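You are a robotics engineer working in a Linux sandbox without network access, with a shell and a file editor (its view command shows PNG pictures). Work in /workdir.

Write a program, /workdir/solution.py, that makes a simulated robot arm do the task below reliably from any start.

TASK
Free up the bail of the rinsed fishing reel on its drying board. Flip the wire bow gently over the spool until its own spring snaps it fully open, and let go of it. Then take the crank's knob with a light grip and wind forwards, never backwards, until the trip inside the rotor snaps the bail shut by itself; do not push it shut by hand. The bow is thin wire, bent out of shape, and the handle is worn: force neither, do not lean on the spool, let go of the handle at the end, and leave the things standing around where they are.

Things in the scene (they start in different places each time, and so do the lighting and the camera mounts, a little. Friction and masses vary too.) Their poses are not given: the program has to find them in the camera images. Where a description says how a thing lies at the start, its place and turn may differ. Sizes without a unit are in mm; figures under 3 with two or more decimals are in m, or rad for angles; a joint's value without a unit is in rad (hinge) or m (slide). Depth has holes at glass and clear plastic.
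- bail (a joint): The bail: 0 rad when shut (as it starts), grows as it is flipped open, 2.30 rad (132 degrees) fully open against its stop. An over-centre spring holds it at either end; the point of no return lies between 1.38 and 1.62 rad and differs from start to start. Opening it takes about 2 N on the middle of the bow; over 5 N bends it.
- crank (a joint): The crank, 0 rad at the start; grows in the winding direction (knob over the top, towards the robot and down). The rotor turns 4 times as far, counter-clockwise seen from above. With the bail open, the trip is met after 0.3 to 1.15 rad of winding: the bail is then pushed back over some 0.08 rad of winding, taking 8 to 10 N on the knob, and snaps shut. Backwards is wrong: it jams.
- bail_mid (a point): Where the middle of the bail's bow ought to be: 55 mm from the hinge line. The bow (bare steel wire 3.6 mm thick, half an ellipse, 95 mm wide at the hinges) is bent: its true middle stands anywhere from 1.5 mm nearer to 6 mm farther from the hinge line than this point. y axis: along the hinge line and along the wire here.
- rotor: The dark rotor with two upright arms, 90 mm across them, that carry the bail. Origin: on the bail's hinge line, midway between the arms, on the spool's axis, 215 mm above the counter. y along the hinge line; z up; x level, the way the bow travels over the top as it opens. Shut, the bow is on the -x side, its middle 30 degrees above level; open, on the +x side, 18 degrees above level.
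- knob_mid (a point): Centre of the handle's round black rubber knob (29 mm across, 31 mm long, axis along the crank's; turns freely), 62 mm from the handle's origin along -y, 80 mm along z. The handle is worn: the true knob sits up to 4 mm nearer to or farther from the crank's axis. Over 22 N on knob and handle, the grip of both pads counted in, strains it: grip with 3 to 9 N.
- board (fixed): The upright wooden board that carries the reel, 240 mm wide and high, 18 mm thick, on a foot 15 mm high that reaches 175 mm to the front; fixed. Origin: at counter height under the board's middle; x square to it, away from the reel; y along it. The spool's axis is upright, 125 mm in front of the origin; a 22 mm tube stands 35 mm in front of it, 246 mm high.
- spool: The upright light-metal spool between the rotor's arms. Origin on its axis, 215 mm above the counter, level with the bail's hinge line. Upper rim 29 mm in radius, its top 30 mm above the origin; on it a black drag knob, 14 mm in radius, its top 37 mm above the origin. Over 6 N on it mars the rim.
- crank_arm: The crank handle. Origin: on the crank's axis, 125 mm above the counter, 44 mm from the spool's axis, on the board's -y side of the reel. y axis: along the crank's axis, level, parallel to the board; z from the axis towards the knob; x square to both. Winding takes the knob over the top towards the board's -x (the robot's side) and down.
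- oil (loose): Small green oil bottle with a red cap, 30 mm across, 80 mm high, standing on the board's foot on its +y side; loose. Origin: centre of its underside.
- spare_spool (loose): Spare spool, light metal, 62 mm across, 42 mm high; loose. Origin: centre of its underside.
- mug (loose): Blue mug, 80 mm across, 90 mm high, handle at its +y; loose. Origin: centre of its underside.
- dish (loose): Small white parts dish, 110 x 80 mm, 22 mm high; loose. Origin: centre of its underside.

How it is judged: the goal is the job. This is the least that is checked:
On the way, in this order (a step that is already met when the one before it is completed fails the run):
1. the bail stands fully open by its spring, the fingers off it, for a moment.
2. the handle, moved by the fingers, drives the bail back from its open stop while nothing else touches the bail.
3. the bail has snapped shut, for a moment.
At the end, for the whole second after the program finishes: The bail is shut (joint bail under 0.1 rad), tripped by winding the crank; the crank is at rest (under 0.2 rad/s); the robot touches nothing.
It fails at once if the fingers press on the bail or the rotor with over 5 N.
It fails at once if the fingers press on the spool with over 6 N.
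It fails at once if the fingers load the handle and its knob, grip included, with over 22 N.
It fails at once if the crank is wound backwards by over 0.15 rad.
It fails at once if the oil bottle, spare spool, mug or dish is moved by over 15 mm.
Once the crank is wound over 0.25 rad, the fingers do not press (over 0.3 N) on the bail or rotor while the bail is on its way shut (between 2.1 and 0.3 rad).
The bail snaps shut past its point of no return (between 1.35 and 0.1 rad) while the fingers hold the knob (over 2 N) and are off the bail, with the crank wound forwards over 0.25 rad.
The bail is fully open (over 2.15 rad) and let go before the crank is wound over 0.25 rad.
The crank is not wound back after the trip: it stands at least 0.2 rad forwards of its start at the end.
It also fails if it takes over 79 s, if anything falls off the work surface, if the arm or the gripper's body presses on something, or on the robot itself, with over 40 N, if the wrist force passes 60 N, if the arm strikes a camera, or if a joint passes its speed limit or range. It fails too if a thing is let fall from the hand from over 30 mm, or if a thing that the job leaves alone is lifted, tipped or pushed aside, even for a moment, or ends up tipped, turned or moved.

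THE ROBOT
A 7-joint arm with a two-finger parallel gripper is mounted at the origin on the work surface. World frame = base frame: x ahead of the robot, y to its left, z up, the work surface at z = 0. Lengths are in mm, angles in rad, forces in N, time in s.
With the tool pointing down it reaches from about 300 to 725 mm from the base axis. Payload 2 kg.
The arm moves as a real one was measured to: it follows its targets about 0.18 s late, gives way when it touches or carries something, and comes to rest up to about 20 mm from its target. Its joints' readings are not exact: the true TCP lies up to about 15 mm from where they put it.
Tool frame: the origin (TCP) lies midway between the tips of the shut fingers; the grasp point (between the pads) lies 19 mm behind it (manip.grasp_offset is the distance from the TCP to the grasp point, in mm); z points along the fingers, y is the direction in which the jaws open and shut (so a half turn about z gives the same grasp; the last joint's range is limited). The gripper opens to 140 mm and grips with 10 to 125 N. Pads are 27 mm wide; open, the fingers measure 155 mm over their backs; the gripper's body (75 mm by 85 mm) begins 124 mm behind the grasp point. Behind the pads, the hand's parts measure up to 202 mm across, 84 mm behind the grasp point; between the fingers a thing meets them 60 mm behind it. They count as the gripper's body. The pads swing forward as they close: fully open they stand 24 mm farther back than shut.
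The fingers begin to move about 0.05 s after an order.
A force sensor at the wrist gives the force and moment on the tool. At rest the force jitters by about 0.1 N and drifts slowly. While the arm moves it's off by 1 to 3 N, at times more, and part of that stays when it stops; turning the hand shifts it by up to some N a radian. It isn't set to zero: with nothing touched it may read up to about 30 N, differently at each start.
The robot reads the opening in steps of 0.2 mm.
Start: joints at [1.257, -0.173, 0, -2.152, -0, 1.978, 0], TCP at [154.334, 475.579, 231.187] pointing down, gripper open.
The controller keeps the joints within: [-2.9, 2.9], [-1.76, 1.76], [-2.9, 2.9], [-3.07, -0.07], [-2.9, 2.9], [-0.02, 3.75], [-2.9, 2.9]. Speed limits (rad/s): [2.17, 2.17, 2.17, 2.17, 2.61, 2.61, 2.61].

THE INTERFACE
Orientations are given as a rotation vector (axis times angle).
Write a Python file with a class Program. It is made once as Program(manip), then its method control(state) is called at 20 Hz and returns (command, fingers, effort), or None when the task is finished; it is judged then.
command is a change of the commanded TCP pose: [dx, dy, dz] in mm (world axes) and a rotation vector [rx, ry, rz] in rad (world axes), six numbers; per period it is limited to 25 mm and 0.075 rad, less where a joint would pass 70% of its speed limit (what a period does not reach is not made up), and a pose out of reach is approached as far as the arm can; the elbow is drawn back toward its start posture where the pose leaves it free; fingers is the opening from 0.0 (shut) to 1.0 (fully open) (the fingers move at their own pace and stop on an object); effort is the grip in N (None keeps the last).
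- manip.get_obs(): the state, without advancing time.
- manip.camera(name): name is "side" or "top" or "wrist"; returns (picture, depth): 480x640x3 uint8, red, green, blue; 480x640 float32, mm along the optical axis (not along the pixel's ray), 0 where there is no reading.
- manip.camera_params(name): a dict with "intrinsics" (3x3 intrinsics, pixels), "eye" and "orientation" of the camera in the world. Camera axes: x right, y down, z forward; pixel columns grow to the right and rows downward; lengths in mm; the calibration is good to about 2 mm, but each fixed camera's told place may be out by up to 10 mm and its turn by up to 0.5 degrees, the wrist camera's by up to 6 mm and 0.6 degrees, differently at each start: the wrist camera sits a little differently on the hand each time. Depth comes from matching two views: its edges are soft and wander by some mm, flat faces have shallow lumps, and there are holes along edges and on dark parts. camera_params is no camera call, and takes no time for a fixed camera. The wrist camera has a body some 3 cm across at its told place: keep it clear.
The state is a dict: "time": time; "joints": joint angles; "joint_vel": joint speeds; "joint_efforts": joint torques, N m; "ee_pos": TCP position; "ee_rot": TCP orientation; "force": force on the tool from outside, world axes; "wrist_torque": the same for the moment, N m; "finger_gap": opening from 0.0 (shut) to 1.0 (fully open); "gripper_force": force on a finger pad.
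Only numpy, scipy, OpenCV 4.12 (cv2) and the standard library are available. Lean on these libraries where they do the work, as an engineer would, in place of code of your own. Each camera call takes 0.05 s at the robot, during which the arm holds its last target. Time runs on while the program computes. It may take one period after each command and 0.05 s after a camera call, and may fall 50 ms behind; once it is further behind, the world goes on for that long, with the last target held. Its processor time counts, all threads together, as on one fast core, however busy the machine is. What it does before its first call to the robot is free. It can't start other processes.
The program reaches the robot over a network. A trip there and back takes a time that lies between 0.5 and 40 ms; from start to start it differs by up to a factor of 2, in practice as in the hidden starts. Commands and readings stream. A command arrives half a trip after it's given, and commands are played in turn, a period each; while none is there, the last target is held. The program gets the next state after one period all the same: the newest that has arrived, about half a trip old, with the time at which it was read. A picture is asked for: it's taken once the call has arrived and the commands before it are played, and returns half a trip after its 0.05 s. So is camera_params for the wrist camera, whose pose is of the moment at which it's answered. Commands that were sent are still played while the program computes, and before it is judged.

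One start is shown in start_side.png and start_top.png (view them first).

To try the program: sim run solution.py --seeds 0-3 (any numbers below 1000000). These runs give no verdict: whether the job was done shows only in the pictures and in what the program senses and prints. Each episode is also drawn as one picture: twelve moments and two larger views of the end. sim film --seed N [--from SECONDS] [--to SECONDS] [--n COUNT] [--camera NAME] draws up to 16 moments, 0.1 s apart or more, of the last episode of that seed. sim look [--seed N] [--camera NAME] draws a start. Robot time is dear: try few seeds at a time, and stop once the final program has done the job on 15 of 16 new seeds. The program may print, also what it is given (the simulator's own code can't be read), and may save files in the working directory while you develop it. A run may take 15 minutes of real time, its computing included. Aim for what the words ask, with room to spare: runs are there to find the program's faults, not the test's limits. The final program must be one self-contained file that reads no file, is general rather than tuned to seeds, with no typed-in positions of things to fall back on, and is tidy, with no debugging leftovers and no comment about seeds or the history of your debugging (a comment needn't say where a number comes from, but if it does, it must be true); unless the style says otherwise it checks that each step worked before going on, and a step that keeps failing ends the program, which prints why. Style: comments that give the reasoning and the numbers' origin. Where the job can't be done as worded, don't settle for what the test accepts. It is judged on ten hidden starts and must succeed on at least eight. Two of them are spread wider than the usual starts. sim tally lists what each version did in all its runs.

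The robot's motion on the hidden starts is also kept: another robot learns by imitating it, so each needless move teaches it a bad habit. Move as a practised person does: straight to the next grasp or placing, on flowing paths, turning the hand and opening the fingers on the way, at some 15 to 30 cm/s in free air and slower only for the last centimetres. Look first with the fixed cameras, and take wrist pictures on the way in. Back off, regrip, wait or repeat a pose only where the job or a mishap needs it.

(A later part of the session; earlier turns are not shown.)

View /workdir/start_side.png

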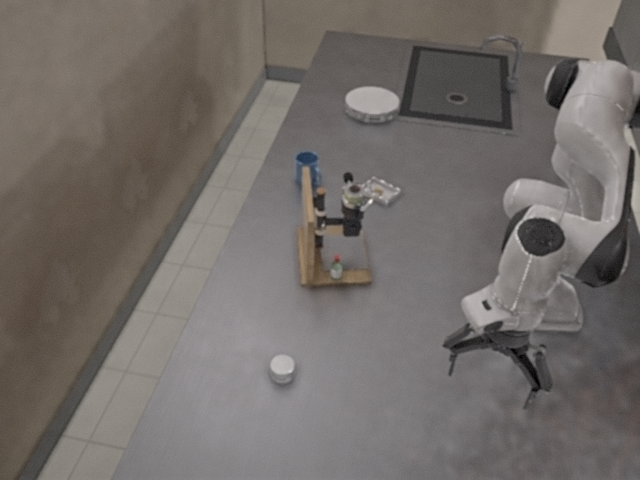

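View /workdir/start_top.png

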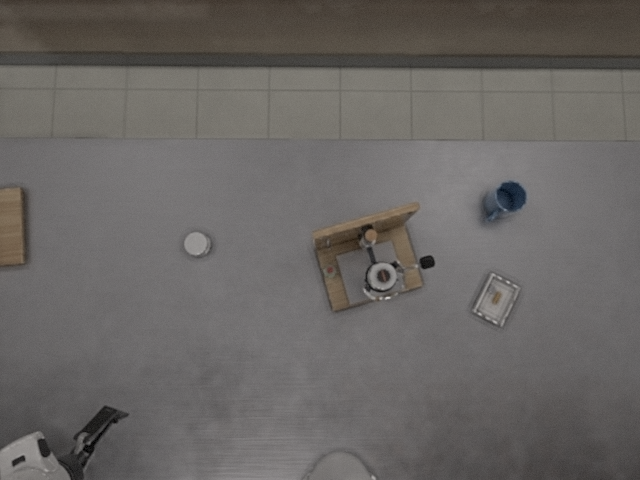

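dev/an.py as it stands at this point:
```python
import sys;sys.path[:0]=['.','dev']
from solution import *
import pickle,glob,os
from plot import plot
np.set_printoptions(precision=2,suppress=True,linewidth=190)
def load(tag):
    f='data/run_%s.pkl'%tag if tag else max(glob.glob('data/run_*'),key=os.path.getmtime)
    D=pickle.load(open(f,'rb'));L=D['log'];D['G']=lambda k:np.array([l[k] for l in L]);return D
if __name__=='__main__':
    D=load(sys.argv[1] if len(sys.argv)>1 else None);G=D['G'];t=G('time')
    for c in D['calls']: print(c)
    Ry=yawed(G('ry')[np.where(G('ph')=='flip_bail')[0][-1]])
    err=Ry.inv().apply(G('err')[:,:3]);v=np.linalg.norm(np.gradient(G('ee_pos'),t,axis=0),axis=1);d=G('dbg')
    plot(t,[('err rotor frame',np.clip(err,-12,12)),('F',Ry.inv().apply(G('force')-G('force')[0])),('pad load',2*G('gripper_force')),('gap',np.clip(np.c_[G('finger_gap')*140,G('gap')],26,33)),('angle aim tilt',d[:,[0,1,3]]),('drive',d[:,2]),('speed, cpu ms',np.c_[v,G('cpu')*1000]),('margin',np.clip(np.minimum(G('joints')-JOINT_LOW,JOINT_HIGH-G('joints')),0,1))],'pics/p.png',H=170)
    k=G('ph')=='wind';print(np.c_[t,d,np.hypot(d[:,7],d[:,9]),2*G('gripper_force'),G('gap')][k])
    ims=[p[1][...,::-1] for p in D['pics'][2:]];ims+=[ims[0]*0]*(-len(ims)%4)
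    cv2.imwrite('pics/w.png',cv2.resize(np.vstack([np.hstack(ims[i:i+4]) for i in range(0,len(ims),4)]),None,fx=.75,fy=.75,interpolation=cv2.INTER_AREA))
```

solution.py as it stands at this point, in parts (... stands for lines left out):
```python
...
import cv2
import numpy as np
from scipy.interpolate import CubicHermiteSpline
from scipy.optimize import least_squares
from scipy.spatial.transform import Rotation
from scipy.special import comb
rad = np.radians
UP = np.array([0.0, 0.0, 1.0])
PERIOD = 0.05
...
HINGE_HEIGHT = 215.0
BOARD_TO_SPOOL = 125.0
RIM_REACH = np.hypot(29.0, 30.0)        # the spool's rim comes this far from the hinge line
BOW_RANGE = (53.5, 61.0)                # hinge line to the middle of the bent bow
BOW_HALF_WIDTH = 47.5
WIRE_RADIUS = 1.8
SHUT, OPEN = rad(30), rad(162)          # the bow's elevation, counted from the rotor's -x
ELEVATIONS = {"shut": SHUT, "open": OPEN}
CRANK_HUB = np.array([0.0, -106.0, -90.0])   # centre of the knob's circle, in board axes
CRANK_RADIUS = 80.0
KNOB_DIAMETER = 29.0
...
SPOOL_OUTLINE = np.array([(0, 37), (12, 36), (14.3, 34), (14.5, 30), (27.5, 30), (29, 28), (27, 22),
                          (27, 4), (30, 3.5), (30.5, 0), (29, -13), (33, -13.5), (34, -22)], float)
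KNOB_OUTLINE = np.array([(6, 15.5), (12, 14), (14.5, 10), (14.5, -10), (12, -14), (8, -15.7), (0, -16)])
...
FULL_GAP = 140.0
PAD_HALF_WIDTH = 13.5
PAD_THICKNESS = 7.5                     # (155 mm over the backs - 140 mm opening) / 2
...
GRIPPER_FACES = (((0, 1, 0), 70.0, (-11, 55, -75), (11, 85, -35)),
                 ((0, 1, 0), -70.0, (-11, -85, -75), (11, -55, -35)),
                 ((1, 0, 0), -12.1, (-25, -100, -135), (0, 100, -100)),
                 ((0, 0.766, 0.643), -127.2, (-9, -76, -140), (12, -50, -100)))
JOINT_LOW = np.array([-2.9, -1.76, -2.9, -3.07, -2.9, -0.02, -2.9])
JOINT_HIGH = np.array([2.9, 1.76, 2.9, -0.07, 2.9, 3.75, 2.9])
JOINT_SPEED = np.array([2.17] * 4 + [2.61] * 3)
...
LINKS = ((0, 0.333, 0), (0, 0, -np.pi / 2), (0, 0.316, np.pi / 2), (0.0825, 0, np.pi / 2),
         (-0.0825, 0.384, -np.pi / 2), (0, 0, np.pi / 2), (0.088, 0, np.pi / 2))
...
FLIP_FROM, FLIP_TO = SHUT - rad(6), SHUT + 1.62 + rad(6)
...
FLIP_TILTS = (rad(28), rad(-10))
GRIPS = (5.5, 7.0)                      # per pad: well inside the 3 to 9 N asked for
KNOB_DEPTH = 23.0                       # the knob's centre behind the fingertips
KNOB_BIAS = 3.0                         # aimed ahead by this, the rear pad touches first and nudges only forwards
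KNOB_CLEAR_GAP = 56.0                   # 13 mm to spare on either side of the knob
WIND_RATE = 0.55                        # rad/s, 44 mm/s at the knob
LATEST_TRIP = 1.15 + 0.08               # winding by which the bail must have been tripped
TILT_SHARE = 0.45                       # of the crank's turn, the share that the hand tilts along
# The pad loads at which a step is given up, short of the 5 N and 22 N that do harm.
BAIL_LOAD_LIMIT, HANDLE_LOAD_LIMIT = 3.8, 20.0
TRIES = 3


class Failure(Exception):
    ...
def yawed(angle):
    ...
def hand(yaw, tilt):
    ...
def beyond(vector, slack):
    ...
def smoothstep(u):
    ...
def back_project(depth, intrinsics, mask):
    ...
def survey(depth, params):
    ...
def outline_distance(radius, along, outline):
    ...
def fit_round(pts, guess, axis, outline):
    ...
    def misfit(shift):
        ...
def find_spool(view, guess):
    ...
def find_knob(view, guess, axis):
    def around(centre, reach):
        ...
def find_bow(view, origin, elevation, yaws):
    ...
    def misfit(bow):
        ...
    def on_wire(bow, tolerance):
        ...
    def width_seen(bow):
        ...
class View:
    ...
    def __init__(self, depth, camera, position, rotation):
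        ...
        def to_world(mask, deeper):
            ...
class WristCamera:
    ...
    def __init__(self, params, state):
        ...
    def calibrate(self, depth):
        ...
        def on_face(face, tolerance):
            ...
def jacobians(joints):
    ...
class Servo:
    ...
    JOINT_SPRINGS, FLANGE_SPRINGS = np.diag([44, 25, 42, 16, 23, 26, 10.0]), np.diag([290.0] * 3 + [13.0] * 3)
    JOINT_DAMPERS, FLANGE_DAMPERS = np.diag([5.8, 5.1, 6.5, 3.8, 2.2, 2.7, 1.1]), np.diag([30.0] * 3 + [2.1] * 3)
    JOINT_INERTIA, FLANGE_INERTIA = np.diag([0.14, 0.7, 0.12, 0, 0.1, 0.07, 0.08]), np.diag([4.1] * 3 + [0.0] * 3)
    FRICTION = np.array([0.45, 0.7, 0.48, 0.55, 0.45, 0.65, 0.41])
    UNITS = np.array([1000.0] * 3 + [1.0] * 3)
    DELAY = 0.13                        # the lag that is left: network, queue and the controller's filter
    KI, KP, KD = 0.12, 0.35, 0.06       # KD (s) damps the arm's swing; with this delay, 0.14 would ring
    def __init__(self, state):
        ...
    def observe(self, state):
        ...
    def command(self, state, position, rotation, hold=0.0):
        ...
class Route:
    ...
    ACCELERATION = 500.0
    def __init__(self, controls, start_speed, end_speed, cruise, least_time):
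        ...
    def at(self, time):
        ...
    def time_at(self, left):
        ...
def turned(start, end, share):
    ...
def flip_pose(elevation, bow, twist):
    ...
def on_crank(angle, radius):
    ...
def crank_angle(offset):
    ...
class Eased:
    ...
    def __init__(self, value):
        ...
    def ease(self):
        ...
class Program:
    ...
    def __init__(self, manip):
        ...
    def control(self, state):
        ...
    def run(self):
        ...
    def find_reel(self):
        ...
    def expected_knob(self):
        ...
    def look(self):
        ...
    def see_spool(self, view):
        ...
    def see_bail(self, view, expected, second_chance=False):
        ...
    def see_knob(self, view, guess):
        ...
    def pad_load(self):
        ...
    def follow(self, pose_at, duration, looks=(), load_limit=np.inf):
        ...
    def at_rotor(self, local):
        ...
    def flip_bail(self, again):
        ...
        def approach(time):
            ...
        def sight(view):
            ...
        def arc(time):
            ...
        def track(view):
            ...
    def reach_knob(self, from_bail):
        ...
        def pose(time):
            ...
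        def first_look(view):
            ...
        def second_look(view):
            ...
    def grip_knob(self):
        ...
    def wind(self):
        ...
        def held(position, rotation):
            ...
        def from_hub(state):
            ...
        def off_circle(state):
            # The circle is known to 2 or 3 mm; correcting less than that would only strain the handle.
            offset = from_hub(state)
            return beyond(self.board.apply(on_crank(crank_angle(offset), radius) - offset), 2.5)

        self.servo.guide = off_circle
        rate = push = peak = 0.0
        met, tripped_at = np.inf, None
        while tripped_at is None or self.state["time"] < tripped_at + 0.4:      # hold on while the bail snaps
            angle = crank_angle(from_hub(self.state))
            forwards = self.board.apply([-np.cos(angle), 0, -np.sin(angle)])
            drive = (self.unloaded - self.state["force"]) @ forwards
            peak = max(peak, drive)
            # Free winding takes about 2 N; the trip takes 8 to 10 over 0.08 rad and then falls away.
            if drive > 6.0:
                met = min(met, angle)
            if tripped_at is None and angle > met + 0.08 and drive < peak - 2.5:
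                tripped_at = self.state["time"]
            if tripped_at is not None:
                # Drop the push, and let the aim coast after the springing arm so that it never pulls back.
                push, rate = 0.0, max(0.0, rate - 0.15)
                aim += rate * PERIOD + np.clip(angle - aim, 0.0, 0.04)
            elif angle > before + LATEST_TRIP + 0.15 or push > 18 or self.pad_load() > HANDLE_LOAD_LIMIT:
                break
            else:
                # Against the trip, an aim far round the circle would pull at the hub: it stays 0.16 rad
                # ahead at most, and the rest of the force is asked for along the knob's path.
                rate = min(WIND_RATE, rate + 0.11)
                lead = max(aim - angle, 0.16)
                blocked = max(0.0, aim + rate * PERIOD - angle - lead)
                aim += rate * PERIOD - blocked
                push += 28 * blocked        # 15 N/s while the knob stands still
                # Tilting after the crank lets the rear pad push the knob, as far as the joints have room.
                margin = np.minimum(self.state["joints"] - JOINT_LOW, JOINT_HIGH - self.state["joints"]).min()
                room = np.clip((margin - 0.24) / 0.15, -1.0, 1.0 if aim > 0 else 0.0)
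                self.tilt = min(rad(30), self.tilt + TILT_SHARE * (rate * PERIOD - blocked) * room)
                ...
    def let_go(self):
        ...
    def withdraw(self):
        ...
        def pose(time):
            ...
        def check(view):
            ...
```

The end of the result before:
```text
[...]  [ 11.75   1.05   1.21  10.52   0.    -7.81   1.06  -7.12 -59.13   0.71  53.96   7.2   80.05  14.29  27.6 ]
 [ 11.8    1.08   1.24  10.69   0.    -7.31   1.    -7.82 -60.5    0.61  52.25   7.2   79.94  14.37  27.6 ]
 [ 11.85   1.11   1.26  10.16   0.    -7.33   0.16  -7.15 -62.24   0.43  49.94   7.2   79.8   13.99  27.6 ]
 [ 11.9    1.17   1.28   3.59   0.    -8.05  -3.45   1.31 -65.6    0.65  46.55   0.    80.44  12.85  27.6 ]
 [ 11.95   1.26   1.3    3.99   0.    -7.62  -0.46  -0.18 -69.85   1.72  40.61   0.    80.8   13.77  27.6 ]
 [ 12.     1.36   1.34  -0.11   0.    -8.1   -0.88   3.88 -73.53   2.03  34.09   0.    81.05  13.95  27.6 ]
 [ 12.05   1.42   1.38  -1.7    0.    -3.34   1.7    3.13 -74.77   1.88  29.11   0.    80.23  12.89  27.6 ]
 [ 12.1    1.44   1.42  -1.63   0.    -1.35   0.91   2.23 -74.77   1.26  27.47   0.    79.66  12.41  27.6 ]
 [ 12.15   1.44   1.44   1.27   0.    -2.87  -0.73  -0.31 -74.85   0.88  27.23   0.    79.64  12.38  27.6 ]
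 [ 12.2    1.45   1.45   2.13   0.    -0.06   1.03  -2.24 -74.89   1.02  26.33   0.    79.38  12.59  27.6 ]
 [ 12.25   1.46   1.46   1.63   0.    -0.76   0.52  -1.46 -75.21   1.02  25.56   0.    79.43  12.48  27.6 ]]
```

```bash
cd /workdir; python3 dev/an.py 582_71 >/dev/null; sed -i 's/^TILT_SHARE = 0.45  /TILT_SHARE = 0.35  /; s/self.tilt = min(rad(30),/self.tilt = min(rad(24),/' solution.py; cp pics/p.png pics/inj.png; export OMP_NUM_THREADS=1 OPENBLAS_NUM_THREADS=1; python3 dev/off.py "[{}]" 0; cat solution.py
```

View /workdir/pics/inj.png

```text
{} mean [ 1.17  1.99  1.53  7.04  0.41  0.39  8.94  0.49  0.    0.56 11.94  0.34  0.27  0.35 14.1 ] max [ 1.54  2.55  2.91  9.75  0.92  0.6   9.37  1.32  0.01  0.61 13.68  0.89  0.42  0.43 15.27]
[[ 1.19  2.22  1.53  8.36  0.4   0.37  8.55  0.37  0.01  0.61 12.37  0.51  0.21  0.33 12.95]
 [ 1.28  2.55  2.06  5.51  0.89  0.25  8.89  0.94  0.    0.54 11.75  0.37  0.31  0.39 13.89]
 [ 1.54  1.76  1.35  7.57  0.52  0.47  8.71  0.29  0.    0.59 13.68  0.34  0.42  0.43 14.76]
 [ 1.14  1.65  0.94  6.92  0.17  0.35  8.58  0.06  0.    0.59 13.12  0.34  0.18  0.3  12.88]
 [ 0.87  2.27  2.42  8.41  0.55  0.38  9.1   0.35  0.    0.58 11.92  0.21  0.35  0.33 14.24]
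 [ 1.14  1.53  0.83  6.47  0.2   0.33  8.72  0.08  0.    0.5  11.8   0.17  0.28  0.38 14.62]
 [ 0.9   1.78  0.59  7.48  0.11  0.37  8.67  0.23  0.    0.54 12.28  0.25  0.23  0.33 13.02]
 [ 0.79  1.77  0.6   6.12  0.29  0.44  9.37  0.61  0.    0.53 10.63  0.17  0.2   0.25 14.52]
 [ 1.09  2.18  2.91  9.75  0.18  0.6   8.87  1.32  0.    0.59 12.32  0.49  0.37  0.43 14.87]
 [ 1.45  2.42  1.88  4.64  0.92  0.27  9.37  0.75  0.    0.61 10.88  0.89  0.08  0.3  13.77]
 [ 1.2   1.89  0.47  6.63  0.23  0.41  9.22  0.19  0.    0.5  11.57  0.14  0.23  0.34 14.37]
 [ 1.46  1.85  2.74  6.6   0.47  0.4   9.27  0.63  0.    0.58 10.98  0.21  0.32  0.35 15.27]]
"""Flip the reel's bail open with the back of the shut fingers, then wind the crank until it trips shut.

Lengths in mm, angles in rad, forces in N. All positions are kept in the frame of the arm's own
readings: the wrist camera, calibrated on the finger pads, measures the reel in that frame again and
again, so the error of the joint readings drops out.
"""
import cv2
import numpy as np
from scipy.interpolate import CubicHermiteSpline
from scipy.optimize import least_squares
from scipy.spatial.transform import Rotation
from scipy.special import comb

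rad = np.radians
UP = np.array([0.0, 0.0, 1.0])
PERIOD = 0.05

# The reel, from the task's description. Its origin is the rotor's: on the hinge line and the spool's axis.
HINGE_HEIGHT = 215.0
BOARD_TO_SPOOL = 125.0
RIM_REACH = np.hypot(29.0, 30.0)        # the spool's rim comes this far from the hinge line
BOW_RANGE = (53.5, 61.0)                # hinge line to the middle of the bent bow
BOW_HALF_WIDTH = 47.5
WIRE_RADIUS = 1.8
SHUT, OPEN = rad(30), rad(162)          # the bow's elevation, counted from the rotor's -x
ELEVATIONS = {"shut": SHUT, "open": OPEN}
CRANK_HUB = np.array([0.0, -106.0, -90.0])   # centre of the knob's circle, in board axes
CRANK_RADIUS = 80.0
KNOB_DIAMETER = 29.0

# Outlines (radius, place along the axis) of the two round parts, as the wrist camera's depth shows them.
SPOOL_OUTLINE = np.array([(0, 37), (12, 36), (14.3, 34), (14.5, 30), (27.5, 30), (29, 28), (27, 22),
                          (27, 4), (30, 3.5), (30.5, 0), (29, -13), (33, -13.5), (34, -22)], float)
KNOB_OUTLINE = np.array([(6, 15.5), (12, 14), (14.5, 10), (14.5, -10), (12, -14), (8, -15.7), (0, -16)])

# The gripper.
FULL_GAP = 140.0
PAD_HALF_WIDTH = 13.5
PAD_THICKNESS = 7.5                     # (155 mm over the backs - 140 mm opening) / 2
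# Flat faces of the open gripper in the tool frame: (normal, offset, corners of a box around the face).
# The two pads, the links' sides and one link's slanted inside; the last two were measured in wrist
# depth, and checked by touching the counter with the fingertips.
GRIPPER_FACES = (((0, 1, 0), 70.0, (-11, 55, -75), (11, 85, -35)),
                 ((0, 1, 0), -70.0, (-11, -85, -75), (11, -55, -35)),
                 ((1, 0, 0), -12.1, (-25, -100, -135), (0, 100, -100)),
                 ((0, 0.766, 0.643), -127.2, (-9, -76, -140), (12, -50, -100)))
JOINT_LOW = np.array([-2.9, -1.76, -2.9, -3.07, -2.9, -0.02, -2.9])
JOINT_HIGH = np.array([2.9, 1.76, 2.9, -0.07, 2.9, 3.75, 2.9])
JOINT_SPEED = np.array([2.17] * 4 + [2.61] * 3)
# Denavit-Hartenberg (a, d in m, twist) of the Franka arm; they reproduce the TCP pose it reports.
LINKS = ((0, 0.333, 0), (0, 0, -np.pi / 2), (0, 0.316, np.pi / 2), (0.0825, 0, np.pi / 2),
         (-0.0825, 0.384, -np.pi / 2), (0, 0, np.pi / 2), (0.088, 0, np.pi / 2))

# The flip starts 6 degrees short of the bow and ends 6 past the latest point of no return (1.62 rad).
FLIP_FROM, FLIP_TO = SHUT - rad(6), SHUT + 1.62 + rad(6)
# The hand's tilt: at first as much as the elbow's range allows with a near board; at the end leaning
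# back, which lifts the trailing pad over the drag knob.
FLIP_TILTS = (rad(28), rad(-10))
GRIPS = (5.5, 7.0)                      # per pad: well inside the 3 to 9 N asked for
KNOB_DEPTH = 23.0                       # the knob's centre behind the fingertips
KNOB_BIAS = 3.0                         # aimed ahead by this, the rear pad touches first and nudges only forwards
KNOB_CLEAR_GAP = 56.0                   # 13 mm to spare on either side of the knob
WIND_RATE = 0.55                        # rad/s, 44 mm/s at the knob
LATEST_TRIP = 1.15 + 0.08               # winding by which the bail must have been tripped
TILT_SHARE = 0.35                       # of the crank's turn, the share that the hand tilts along
# The pad loads at which a step is given up, short of the 5 N and 22 N that do harm.
BAIL_LOAD_LIMIT, HANDLE_LOAD_LIMIT = 3.8, 20.0
TRIES = 3


class Failure(Exception):
    """A step that cannot be completed; the message says why."""


def yawed(angle):
    return Rotation.from_rotvec([0.0, 0.0, angle])


def hand(yaw, tilt):
    """Jaws along the x axis of a frame turned by yaw, fingers down and tilted towards that x."""
    return Rotation.from_euler("ZY", [yaw, -tilt]) * Rotation.from_matrix([[0, 1, 0], [1, 0, 0], [0, 0, -1]])


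def beyond(vector, slack):
    """What is left of a vector after taking the slack off its length."""
    return vector * max(0.0, 1 - slack / (np.linalg.norm(vector) + 1e-9))


def smoothstep(u):
    u = np.clip(u, 0.0, 1.0)
    return u * u * (3 - 2 * u)


# ---------------------------------------------------------------- seeing

def back_project(depth, intrinsics, mask):
    v, u = np.nonzero(mask)
    z = depth[v, u].astype(float)
    return np.c_[(u - intrinsics[0, 2]) / intrinsics[0, 0] * z, (v - intrinsics[1, 2]) / intrinsics[1, 1] * z, z]


def survey(depth, params):
    """Rough (spool origin, board yaw, rotor yaw, crank angle from upright) from the top camera."""
    pts = back_project(depth, params["intrinsics"], depth > 0)
    pts = pts @ Rotation.from_rotvec(params["orientation"]).as_matrix().T + params["eye"]
    pts = pts[(pts[:, 0] > 280) & (pts[:, 0] < 950) & (abs(pts[:, 1]) < 500)]

    # Heights are taken from the counter as seen, which removes the camera's error in height and tilt.
    counter = pts[abs(pts[:, 2]) < 30][::11]
    basis, inside = np.c_[counter[:, :2], np.ones(len(counter))], np.ones(len(counter), bool)
    for tolerance in (8, 5, 4):
        plane = np.linalg.lstsq(basis[inside], counter[inside, 2], rcond=None)[0]
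        inside = abs(basis @ plane - counter[:, 2]) < tolerance
    pts[:, 2] -= pts[:, :2] @ plane[:2] + plane[2]

    # Board (240 mm), tube and spool (up to 252 mm) are the only tall things; the board's top edge is
    # the 20 mm strip that holds the most of their points.
    tall = pts[(pts[:, 2] > 228) & (pts[:, 2] < 265), :2]
    if len(tall) < 300:
        raise Failure("the top camera does not show the board")
    strips = []
    for angle in rad(np.arange(-80, 80, 1.5)):
        across = tall @ [np.cos(angle), np.sin(angle)]
        ordered = np.sort(across)
        counts = np.searchsorted(ordered, ordered + 20) - np.arange(len(ordered))
        strips.append((counts.max(), abs(across - ordered[counts.argmax()] - 10) < 16))
    edge = tall[max(strips, key=lambda strip: strip[0])[1]]
    normal = np.linalg.svd(edge - edge.mean(0), full_matrices=False)[2][1]
    normal *= np.sign(normal[0])
    board_yaw = np.arctan2(normal[1], normal[0])

    axis = edge.mean(0) - BOARD_TO_SPOOL * normal
    for _ in range(5):
        top = tall[np.linalg.norm(tall - axis, axis=1) < 36]
        if len(top) < 100:
            raise Failure("the top camera does not show the spool in front of the board")
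        axis = top.mean(0)
    origin = np.r_[axis, HINGE_HEIGHT]

    local = (pts - origin) @ yawed(board_yaw).as_matrix()
    knob = local[(abs(local[:, 1] - CRANK_HUB[1]) < 14) & (abs(local[:, 0]) < 95) & (local[:, 2] > -75)]
    reach = np.hypot(local[:, 0], local[:, 1])
    arms = local[(reach > 38) & (reach < 52) & (local[:, 2] > -10) & (local[:, 2] < 17)]
    if len(knob) < 10 or len(arms) < 8:
        raise Failure("the top camera does not show the knob and the rotor's arms")
    crank = np.arcsin(np.clip(-np.median(knob[:, 0]) / CRANK_RADIUS, -1, 1))
    # The arms stand opposite each other on the rotor's y axis, so their doubled bearings agree.
    rotor = np.angle(-np.exp(2j * np.arctan2(arms[:, 1], arms[:, 0])).mean()) / 2
    return origin, board_yaw, board_yaw + rotor, crank


def outline_distance(radius, along, outline):
    """Signed distance of (radius, along) points from a polyline."""
    start, step = outline[:-1], np.diff(outline, axis=0)
    dr, da = radius[:, None] - start[:, 0], along[:, None] - start[:, 1]
    share = np.clip((dr * step[:, 0] + da * step[:, 1]) / (step ** 2).sum(1), 0, 1)
    dist = np.hypot(dr - share * step[:, 0], da - share * step[:, 1])
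    nearest = np.arange(len(dist)), dist.argmin(1)
    return dist[nearest] * np.sign(da * step[:, 0] - dr * step[:, 1])[nearest]


def fit_round(pts, guess, axis, outline):
    """Origin of a round part with a known axis and outline, or None if the points do not match it."""
    pts = pts[::len(pts) // 500 + 1]

    def misfit(shift):
        rel = pts - guess - shift
        along = rel @ axis
        return outline_distance(np.linalg.norm(rel - np.outer(along, axis), axis=1), along, outline)

    fit = least_squares(misfit, np.zeros(3), loss="cauchy", f_scale=1.0, xtol=1e-2, ftol=1e-4, max_nfev=20)
    return guess + fit.x if np.mean(abs(fit.fun) < 1.5) > 0.6 else None


def find_spool(view, guess):
    rel = view.surfaces - guess
    near = rel[(np.hypot(rel[:, 0], rel[:, 1]) < 58) & (rel[:, 2] > 8) & (rel[:, 2] < 58)]
    if len(near) < 150:
        return None
    # The rim's flat top, 30 mm above the origin, is the commonest height.
    counts, heights = np.histogram(near[:, 2], np.arange(8, 59))
    rim = heights[np.convolve(counts, np.ones(3), "same").argmax()] + 0.5
    centre = near[abs(near[:, 2] - rim) < 2].mean(0) - 30 * UP
    rel = rel - centre
    body = (np.hypot(rel[:, 0], rel[:, 1]) < 40) & (rel[:, 2] > -20) & (rel[:, 2] < 42)
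    return fit_round(view.surfaces[body], guess + centre, UP, SPOOL_OUTLINE)


def find_knob(view, guess, axis):
    def around(centre, reach):
        return view.surfaces[np.linalg.norm(view.surfaces - centre, axis=1) < reach]

    near = around(guess, 32)
    if len(near) < 60:
        return None
    # The visible half of the knob lies about 11 mm nearer the camera than its centre.
    seen = np.median(near, axis=0)
    centre = seen + 11 * (seen - view.eye) / np.linalg.norm(seen - view.eye)
    near = around(centre, 23)
    return fit_round(near, centre, axis, KNOB_OUTLINE) if len(near) >= 60 else None


def find_bow(view, origin, elevation, yaws):
    """(rotor yaw, bow radius) of a bow at this elevation near one of the yaws, or None if there is none."""
    rel = view.wires - origin
    reach = np.hypot(rel[:, 0], rel[:, 1])
    rel = rel[(reach > 39) & (reach < 68) & (rel[:, 2] > 6) & (rel[:, 2] < 38)]
    rel = rel[::len(rel) // 600 + 1]

    def misfit(bow):
        """Each point's distance from the half ellipse, within its plane and off it; and its y."""
        yaw, radius = bow
        x = rel[:, 0] * np.cos(yaw) + rel[:, 1] * np.sin(yaw)
        y = rel[:, 1] * np.cos(yaw) - rel[:, 0] * np.sin(yaw)
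        out = rel[:, 2] * np.sin(elevation) - x * np.cos(elevation)
        in_plane = (np.hypot(out / radius, y / BOW_HALF_WIDTH) - 1) * (radius + BOW_HALF_WIDTH) / 2
        return np.c_[in_plane, rel[:, 2] * np.cos(elevation) + x * np.sin(elevation)], y

    def on_wire(bow, tolerance):
        miss, y = misfit(bow)
        return (np.linalg.norm(miss, axis=1) < tolerance) & (abs(y) < 40), y

    def width_seen(bow):
        matched, y = on_wire(bow, 2.5)
        return 2 * len(np.unique(y[matched] // 2))

    best = max(((yaw, radius) for yaw in yaws for radius in (55.0, 59.0)), key=width_seen)
    if width_seen(best) < 10:
        return None
    keep = on_wire(best, 5.0)[0]
    best = least_squares(lambda bow: misfit(bow)[0][keep].ravel(), best, loss="cauchy", x_scale=(0.02, 1.0),
                         max_nfev=12).x
    # Other parts of the reel can pass for up to 18 mm of wire.
    return (best[0], np.clip(best[1], *BOW_RANGE)) if width_seen(best) >= 24 else None


class View:
    """One wrist picture as points: smooth surfaces, and the centre lines of thin things."""

    def __init__(self, depth, camera, position, rotation):
        self.eye = position + rotation.apply(camera.place)
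        filled = np.where(depth > 0, depth, 2000).astype(np.float32)
        close = filled < 480
        smooth = close & (cv2.morphologyEx(filled, cv2.MORPH_GRADIENT, np.ones((3, 3))) < 5)
        smooth[1::2] = smooth[:, 1::2] = False
        # Depth smears backwards at edges, so on a wire only the nearest pixels are true.
        ridge = close & (filled - cv2.erode(filled, np.ones((3, 3))) < 1.0) \
            & (cv2.morphologyEx(filled, cv2.MORPH_BLACKHAT, np.ones((15, 15))) > 6)

        def to_world(mask, deeper):
            pts = back_project(depth + deeper, camera.intrinsics, mask) @ camera.axes.T + camera.place
            own = (pts[:, 2] < -45) | ((pts[:, 2] < 2) & (abs(pts[:, 0]) < 18) & (abs(pts[:, 1]) < 12))
            return pts[~own] @ rotation.as_matrix().T + position

        self.surfaces = to_world(smooth, 0.0)
        self.wires = to_world(ridge, WIRE_RADIUS)


class WristCamera:
    """The wrist camera's place in the tool frame."""

    def __init__(self, params, state):
        to_tool = Rotation.from_rotvec(state["ee_rot"]).inv()
        self.intrinsics = params["intrinsics"]
        self.axes = (to_tool * Rotation.from_rotvec(params["orientation"])).as_matrix()
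        self.place = to_tool.apply(params["eye"] - state["ee_pos"])

    def calibrate(self, depth):
        """Correct the told mount (up to 6 mm and 0.6 degrees out) on flat faces of the fully open gripper."""
        near = (depth > 0) & (depth < 300)
        # Keep off the soft edges, but not off the small holes in the dark faces.
        solid = cv2.erode(cv2.dilate(near.astype(np.uint8), np.ones((3, 3))), np.ones((9, 9))) > 0
        seen = back_project(depth, self.intrinsics, solid & near)[::5]

        def on_face(face, tolerance):
            normal, offset, low, high = face
            pts = seen @ self.axes.T + self.place
            pts = pts[np.all((pts > low) & (pts < high), axis=1) & (abs(pts @ normal - offset) < tolerance)]
< truncated lines 292-499 >
...pen")

        # The trip is felt while winding, and checked in a picture on the way up.
        for attempt in range(TRIES):
            if attempt > 0:
                at_knob = yield from self.reach_knob(from_bail=False)
            tripped = at_knob and (yield from self.grip_knob()) and (yield from self.wind())
            yield from self.let_go()
            yield from self.withdraw()
            if self.bail == "shut" and not at_knob:
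                raise Failure("the bail has shut, but not by winding")
            if self.bail == "shut":
                print("Done: the bail was flipped open, and winding tripped it shut.")
                return
            if tripped and self.bail is None:
                raise Failure("the trip was felt, but the wrist camera cannot confirm that the bail is shut")
            print("The bail has not tripped yet.")
        raise Failure("the knob could not be wound until the bail tripped")

    # -- looking

    def find_reel(self):
        """Survey the reel from above and calibrate the wrist camera, while the fingers are still open."""
        for attempt in range(TRIES):
            try:
                origin, self.board_yaw, rotor_yaw, crank = survey(self.manip.camera("top")[1],
                                                                  self.manip.camera_params("top"))
                depth = self.manip.camera("wrist")[1]
                self.camera = WristCamera(self.manip.camera_params("wrist"), self.state)
                self.camera.calibrate(depth)
                break
            except Failure:
                if attempt == TRIES - 1:
                    raise
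        self.board = yawed(self.board_yaw)
        self.crank = on_crank(crank, CRANK_RADIUS)      # from the hub to the knob
        self.origin, self.rotor_yaw, self.bow = Eased(origin), Eased(rotor_yaw), Eased(np.mean(BOW_RANGE))
        self.knob = Eased(self.expected_knob())
        self.reference = self.servo.position, self.servo.rotation
        self.state = self.manip.get_obs()

    def expected_knob(self):
        return self.origin.seen + self.board.apply(CRANK_HUB + self.crank)

    def look(self):
        """A wrist picture, placed by the arm's pose when it was taken: 0.05 s before the state that follows it."""
        before = self.state
        depth = self.manip.camera("wrist")[1]
        self.state = after = self.manip.get_obs()
        share = 1 - PERIOD / max(after["time"] - before["time"], PERIOD)
        start, end = Rotation.from_rotvec(before["ee_rot"]), Rotation.from_rotvec(after["ee_rot"])
        return View(depth, self.camera, before["ee_pos"] + share * (after["ee_pos"] - before["ee_pos"]),
                    turned(start, end, share))

    def see_spool(self, view):
        origin = find_spool(view, self.origin.seen)
        if origin is not None:
            self.origin.seen = origin
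        return origin is not None

    def see_bail(self, view, expected, second_chance=False):
        """Update self.bail. With a second chance, an unexpected answer is checked in a fresh picture."""
        self.bail = None
        if self.see_spool(view):
            yaws = self.rotor_yaw.seen + rad(np.arange(-32, 33, 4))
            for name in sorted(ELEVATIONS, key=lambda name: name != expected):
                bow = find_bow(view, self.origin.seen, ELEVATIONS[name], yaws)
                if bow is not None:
                    self.bail = name
                    self.rotor_yaw.seen, self.bow.seen = bow
                    break
        if second_chance and self.bail != expected:
            self.see_bail(self.look(), expected)

    def see_knob(self, view, guess):
        knob = find_knob(view, guess, self.board.apply([0, 1, 0]))
        if knob is not None:
            self.knob.seen = knob
        return knob is not None

    # -- moving

    def pad_load(self):
        """Sum over both pads: the gripper reports their mean, also for a push on a pad's back or tip."""
        return 2 * self.state["gripper_force"]

    def follow(self, pose_at, duration, looks=(), load_limit=np.inf):
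        """Play pose_at(time), handing a wrist picture to each (time, call) of looks on the way.

        Returns False as soon as a call does, or the pads are loaded past the limit.
        """
        looks, start = list(looks), self.state["time"] - PERIOD
        self.hold = 0.0
        while self.pad_load() < load_limit:
            if self.hold and looks.pop(0)[1](self.look()) is False:
                break
            time = self.state["time"] - start
            # A picture holds the target for 0.05 s and a network trip; the servo leads to bridge that.
            self.hold = 0.075 if looks and time + PERIOD >= looks[0][0] else 0.0
            for quantity in (self.origin, self.rotor_yaw, self.bow, self.knob):
                quantity.ease()
            yield pose_at(min(time, duration))
            if time >= duration and not looks:
                return True
        self.hold = 0.0
        return False

    def at_rotor(self, local):
        return self.origin.value + yawed(self.rotor_yaw.value).apply(local)

    def flip_bail(self, again):
        """Hook the shut fingers under the bow and carry it over the spool. False if something resisted."""
        self.gap = 0.0
        # With the rotor turned far to the left, a twist of the hand keeps joint 7 off its limit.
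        twist = np.clip(self.rotor_yaw.seen - np.arctan2(*self.origin.seen[1::-1]) - rad(35), 0.0, rad(25))
        start, start_turn = self.reference
        entry, entry_turn = flip_pose(FLIP_FROM, self.bow.value, twist)
        hook = [self.at_rotor(entry + offset) for offset in ([-110, 0, 90], [-65, 0, 10], [-12, 0, -12], [0, 0, 0])]
        if again:       # from the reel itself: draw the fingers straight back, then over the bow
            via = [start + start_turn.apply([0, 0, -70]), self.at_rotor(entry + [-50, 0, 130])]
        else:           # sweep round the base: a straight line would fold the arm and tip its elbow over
            middle = (start + hook[0])[:2]
            via = [np.r_[620 * middle / np.linalg.norm(middle), hook[0][2] + 20]]
        to_rotor = yawed(self.rotor_yaw.value).inv()
        swing = (entry_turn * (to_rotor * start_turn).inv()).magnitude()
        route = Route(to_rotor.apply(np.array([start] + via + hook) - self.origin.value), 0, 26, 280, 1.2 + swing / 0.8)
        sightings = []

        def approach(time):
            local = route.at(time) + flip_pose(FLIP_FROM, self.bow.value, twist)[0] - entry
            share = smoothstep(time / route.time_at(12))
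            return self.at_rotor(local), turned(start_turn, yawed(self.rotor_yaw.value) * entry_turn, share)

        def sight(view):
            self.see_bail(view, "shut")
            sightings.append(self.bail)
            # The top camera alone can be 25 mm out: too much to go on to the wire with.
            return len(sightings) < 2 or any(sightings)

        # About 25 mm/s when the pad meets the wire, and 40 mm/s over the top.
        elevation = CubicHermiteSpline((0, 1.2, 2.8), (FLIP_FROM, rad(62), FLIP_TO), (0.45, 0.72, 0.55))

        def arc(time):
            local, turn = flip_pose(float(elevation(time)), self.bow.value, twist)
            return self.at_rotor(local), yawed(self.rotor_yaw.value) * turn

        def track(view):
            self.see_spool(view)

        looks = [(route.time_at(left), sight) for left in (68, 20)]
        arrived = yield from self.follow(approach, route.duration, looks, np.inf if again else BAIL_LOAD_LIMIT)
        self.bail = None
        # The joint readings' error shifts by some 8 mm as the hand turns, so the spool is seen thrice more.
        looks = [(time, track) for time in (0.8, 1.5, 2.1)]
        return arrived and (yield from self.follow(arc, elevation.x[-1], looks, BAIL_LOAD_LIMIT))

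    def reach_knob(self, from_bail):
        """Lift off, cross to the knob and straddle it. False if the bail is not open or the knob is not found."""
        start, start_turn = self.reference
        self.knob = Eased(self.expected_knob())
        angle = crank_angle(self.crank)
        self.tilt = float(np.clip(TILT_SHARE * angle, 0.0, rad(15)))
        grasp_turn = hand(self.board_yaw, self.tilt)
        back = grasp_turn.apply([0, 0, -1])
        grasp = -KNOB_DEPTH * back + grasp_turn.apply([0, -KNOB_BIAS, 0])
        start = start - self.knob.value
        swing = (grasp_turn * start_turn.inv()).magnitude()
        lift = [start + 28 * UP] if from_bail else []
        route = Route([start] + lift + [100 * back, 45 * back, grasp], 20, 18, 160, 1.5 + swing / 0.9)
        found = []

        def pose(time):
            if time > route.time_at(8):
                self.gap = KNOB_DIAMETER + 9
            share = smoothstep(time / route.time_at(15))
            return self.knob.value + route.at(time), turned(start_turn, grasp_turn, share)

        def first_look(view):
            if from_bail:
                self.see_bail(view, "open", second_chance=True)     # the bow may still be in flight
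                if self.bail != "open":
                    return False
            self.gap = KNOB_CLEAR_GAP
            found.append(self.see_knob(view, self.expected_knob()))
            if from_bail and found[0]:      # knob and spool in one picture give the crank's angle and radius
                self.crank = (self.board.inv().apply(self.knob.seen - self.origin.seen) - CRANK_HUB) * [1, 0, 1]
            return True

        def second_look(view):
            return self.see_knob(view, self.knob.seen) or found[0]

        looks = [(0.35, first_look), (route.time_at(42), second_look)]
        return (yield from self.follow(pose, route.duration, looks, 6.0))

    def grip_knob(self):
        """Close lightly. Both pads bear from a commanded 28.3 mm on, with about 9 N for each further mm."""
        self.unloaded = self.state["force"].copy()
        for play in (6.0, 3.5, 1.8, 0.6, -0.3, -0.9, -1.3, -1.3):
            self.gap = KNOB_DIAMETER + play
            yield self.reference
        for _ in range(30):
            if self.state["gripper_force"] > GRIPS[0] / 2:
                return True
            yield self.reference
            self.gap -= 0.05
        return False

    def wind(self):
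        """Wind forwards until the trip's resistance has come and gone. False if it is not felt."""
        def held(position, rotation):
            return position + rotation.apply([0, 0, -KNOB_DEPTH])

        radius, before = np.linalg.norm(self.crank), crank_angle(self.crank)
        aim = before + KNOB_BIAS / radius
        hub = held(*self.reference) - self.board.apply(on_crank(aim, radius))

        def from_hub(state):
            return self.board.inv().apply(held(state["ee_pos"], Rotation.from_rotvec(state["ee_rot"])) - hub)

        def off_circle(state):
            # The circle is known to 2 or 3 mm; correcting less than that would only strain the handle.
            offset = from_hub(state)
            return beyond(self.board.apply(on_crank(crank_angle(offset), radius) - offset), 2.5)

        self.servo.guide = off_circle
        rate = push = peak = 0.0
        met, tripped_at = np.inf, None
        while tripped_at is None or self.state["time"] < tripped_at + 0.4:      # hold on while the bail snaps
            angle = crank_angle(from_hub(self.state))
            forwards = self.board.apply([-np.cos(angle), 0, -np.sin(angle)])
            drive = (self.unloaded - self.state["force"]) @ forwards
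            peak = max(peak, drive)
            # Free winding takes about 2 N; the trip takes 8 to 10 over 0.08 rad and then falls away.
            if drive > 6.0:
                met = min(met, angle)
            if tripped_at is None and angle > met + 0.08 and drive < peak - 2.5:
                tripped_at = self.state["time"]
            if tripped_at is not None:
                # Drop the push, and let the aim coast after the springing arm so that it never pulls back.
                push, rate = 0.0, max(0.0, rate - 0.15)
                aim += rate * PERIOD + np.clip(angle - aim, 0.0, 0.04)
            elif angle > before + LATEST_TRIP + 0.15 or push > 18 or self.pad_load() > HANDLE_LOAD_LIMIT:
                break
            else:
                # Against the trip, an aim far round the circle would pull at the hub: it stays 0.16 rad
                # ahead at most, and the rest of the force is asked for along the knob's path.
                rate = min(WIND_RATE, rate + 0.11)
                lead = max(aim - angle, 0.16)
                blocked = max(0.0, aim + rate * PERIOD - angle - lead)
                aim += rate * PERIOD - blocked
                push += 28 * blocked        # 15 N/s while the knob stands still
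                # Tilting after the crank lets the rear pad push the knob, as far as the joints have room.
                margin = np.minimum(self.state["joints"] - JOINT_LOW, JOINT_HIGH - self.state["joints"]).min()
                room = np.clip((margin - 0.24) / 0.15, -1.0, 1.0 if aim > 0 else 0.0)
                self.tilt = min(rad(24), self.tilt + TILT_SHARE * (rate * PERIOD - blocked) * room)
                # What the tilt cannot follow, friction has to carry. The pads read the bare grip only unloaded.
                if drive < 4:
                    grip = np.interp(angle - self.tilt, (rad(30), rad(55)), GRIPS)
                    self.gap += np.clip(0.02 * (self.state["gripper_force"] - grip), -0.05, 0.05)
            self.servo.push = push * forwards
            turn = hand(self.board_yaw, self.tilt)
            yield hub + self.board.apply(on_crank(aim, radius)) + turn.apply([0, 0, KNOB_DEPTH]), turn
        self.servo.guide, self.servo.push = None, np.zeros(3)
        self.crank = on_crank(angle, radius)
        self.rotor_yaw = Eased(self.rotor_yaw.seen + 4 * (angle - before))
        return tripped_at is not None

    def let_go(self):
        """The fingers need two periods to leave the knob."""
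        self.gap = KNOB_CLEAR_GAP
        yield self.reference
        yield self.reference

    def withdraw(self):
        """Draw the fingers straight back and up, to where the wrist camera sees the whole bail."""
        start, start_turn = self.reference
        end = self.origin.seen + self.board.apply([-35, -75, 115])
        controls = [start, start + start_turn.apply([0, 0, -70]), end + self.board.apply([-15, -25, -40]), end]
        route = Route(controls, 0, 40, 220, 1.2)

        def pose(time):
            position = route.at(time)
            if position[2] > self.origin.seen[2] + 65:      # above the reel: open wide, out of the camera's view
                self.gap = FULL_GAP
            return position, turned(start_turn, hand(self.board_yaw, rad(5)), smoothstep(time / route.duration))

        def check(view):
            self.see_bail(view, "shut", second_chance=True)

        yield from self.follow(pose, route.duration, [(route.duration, check)])
```

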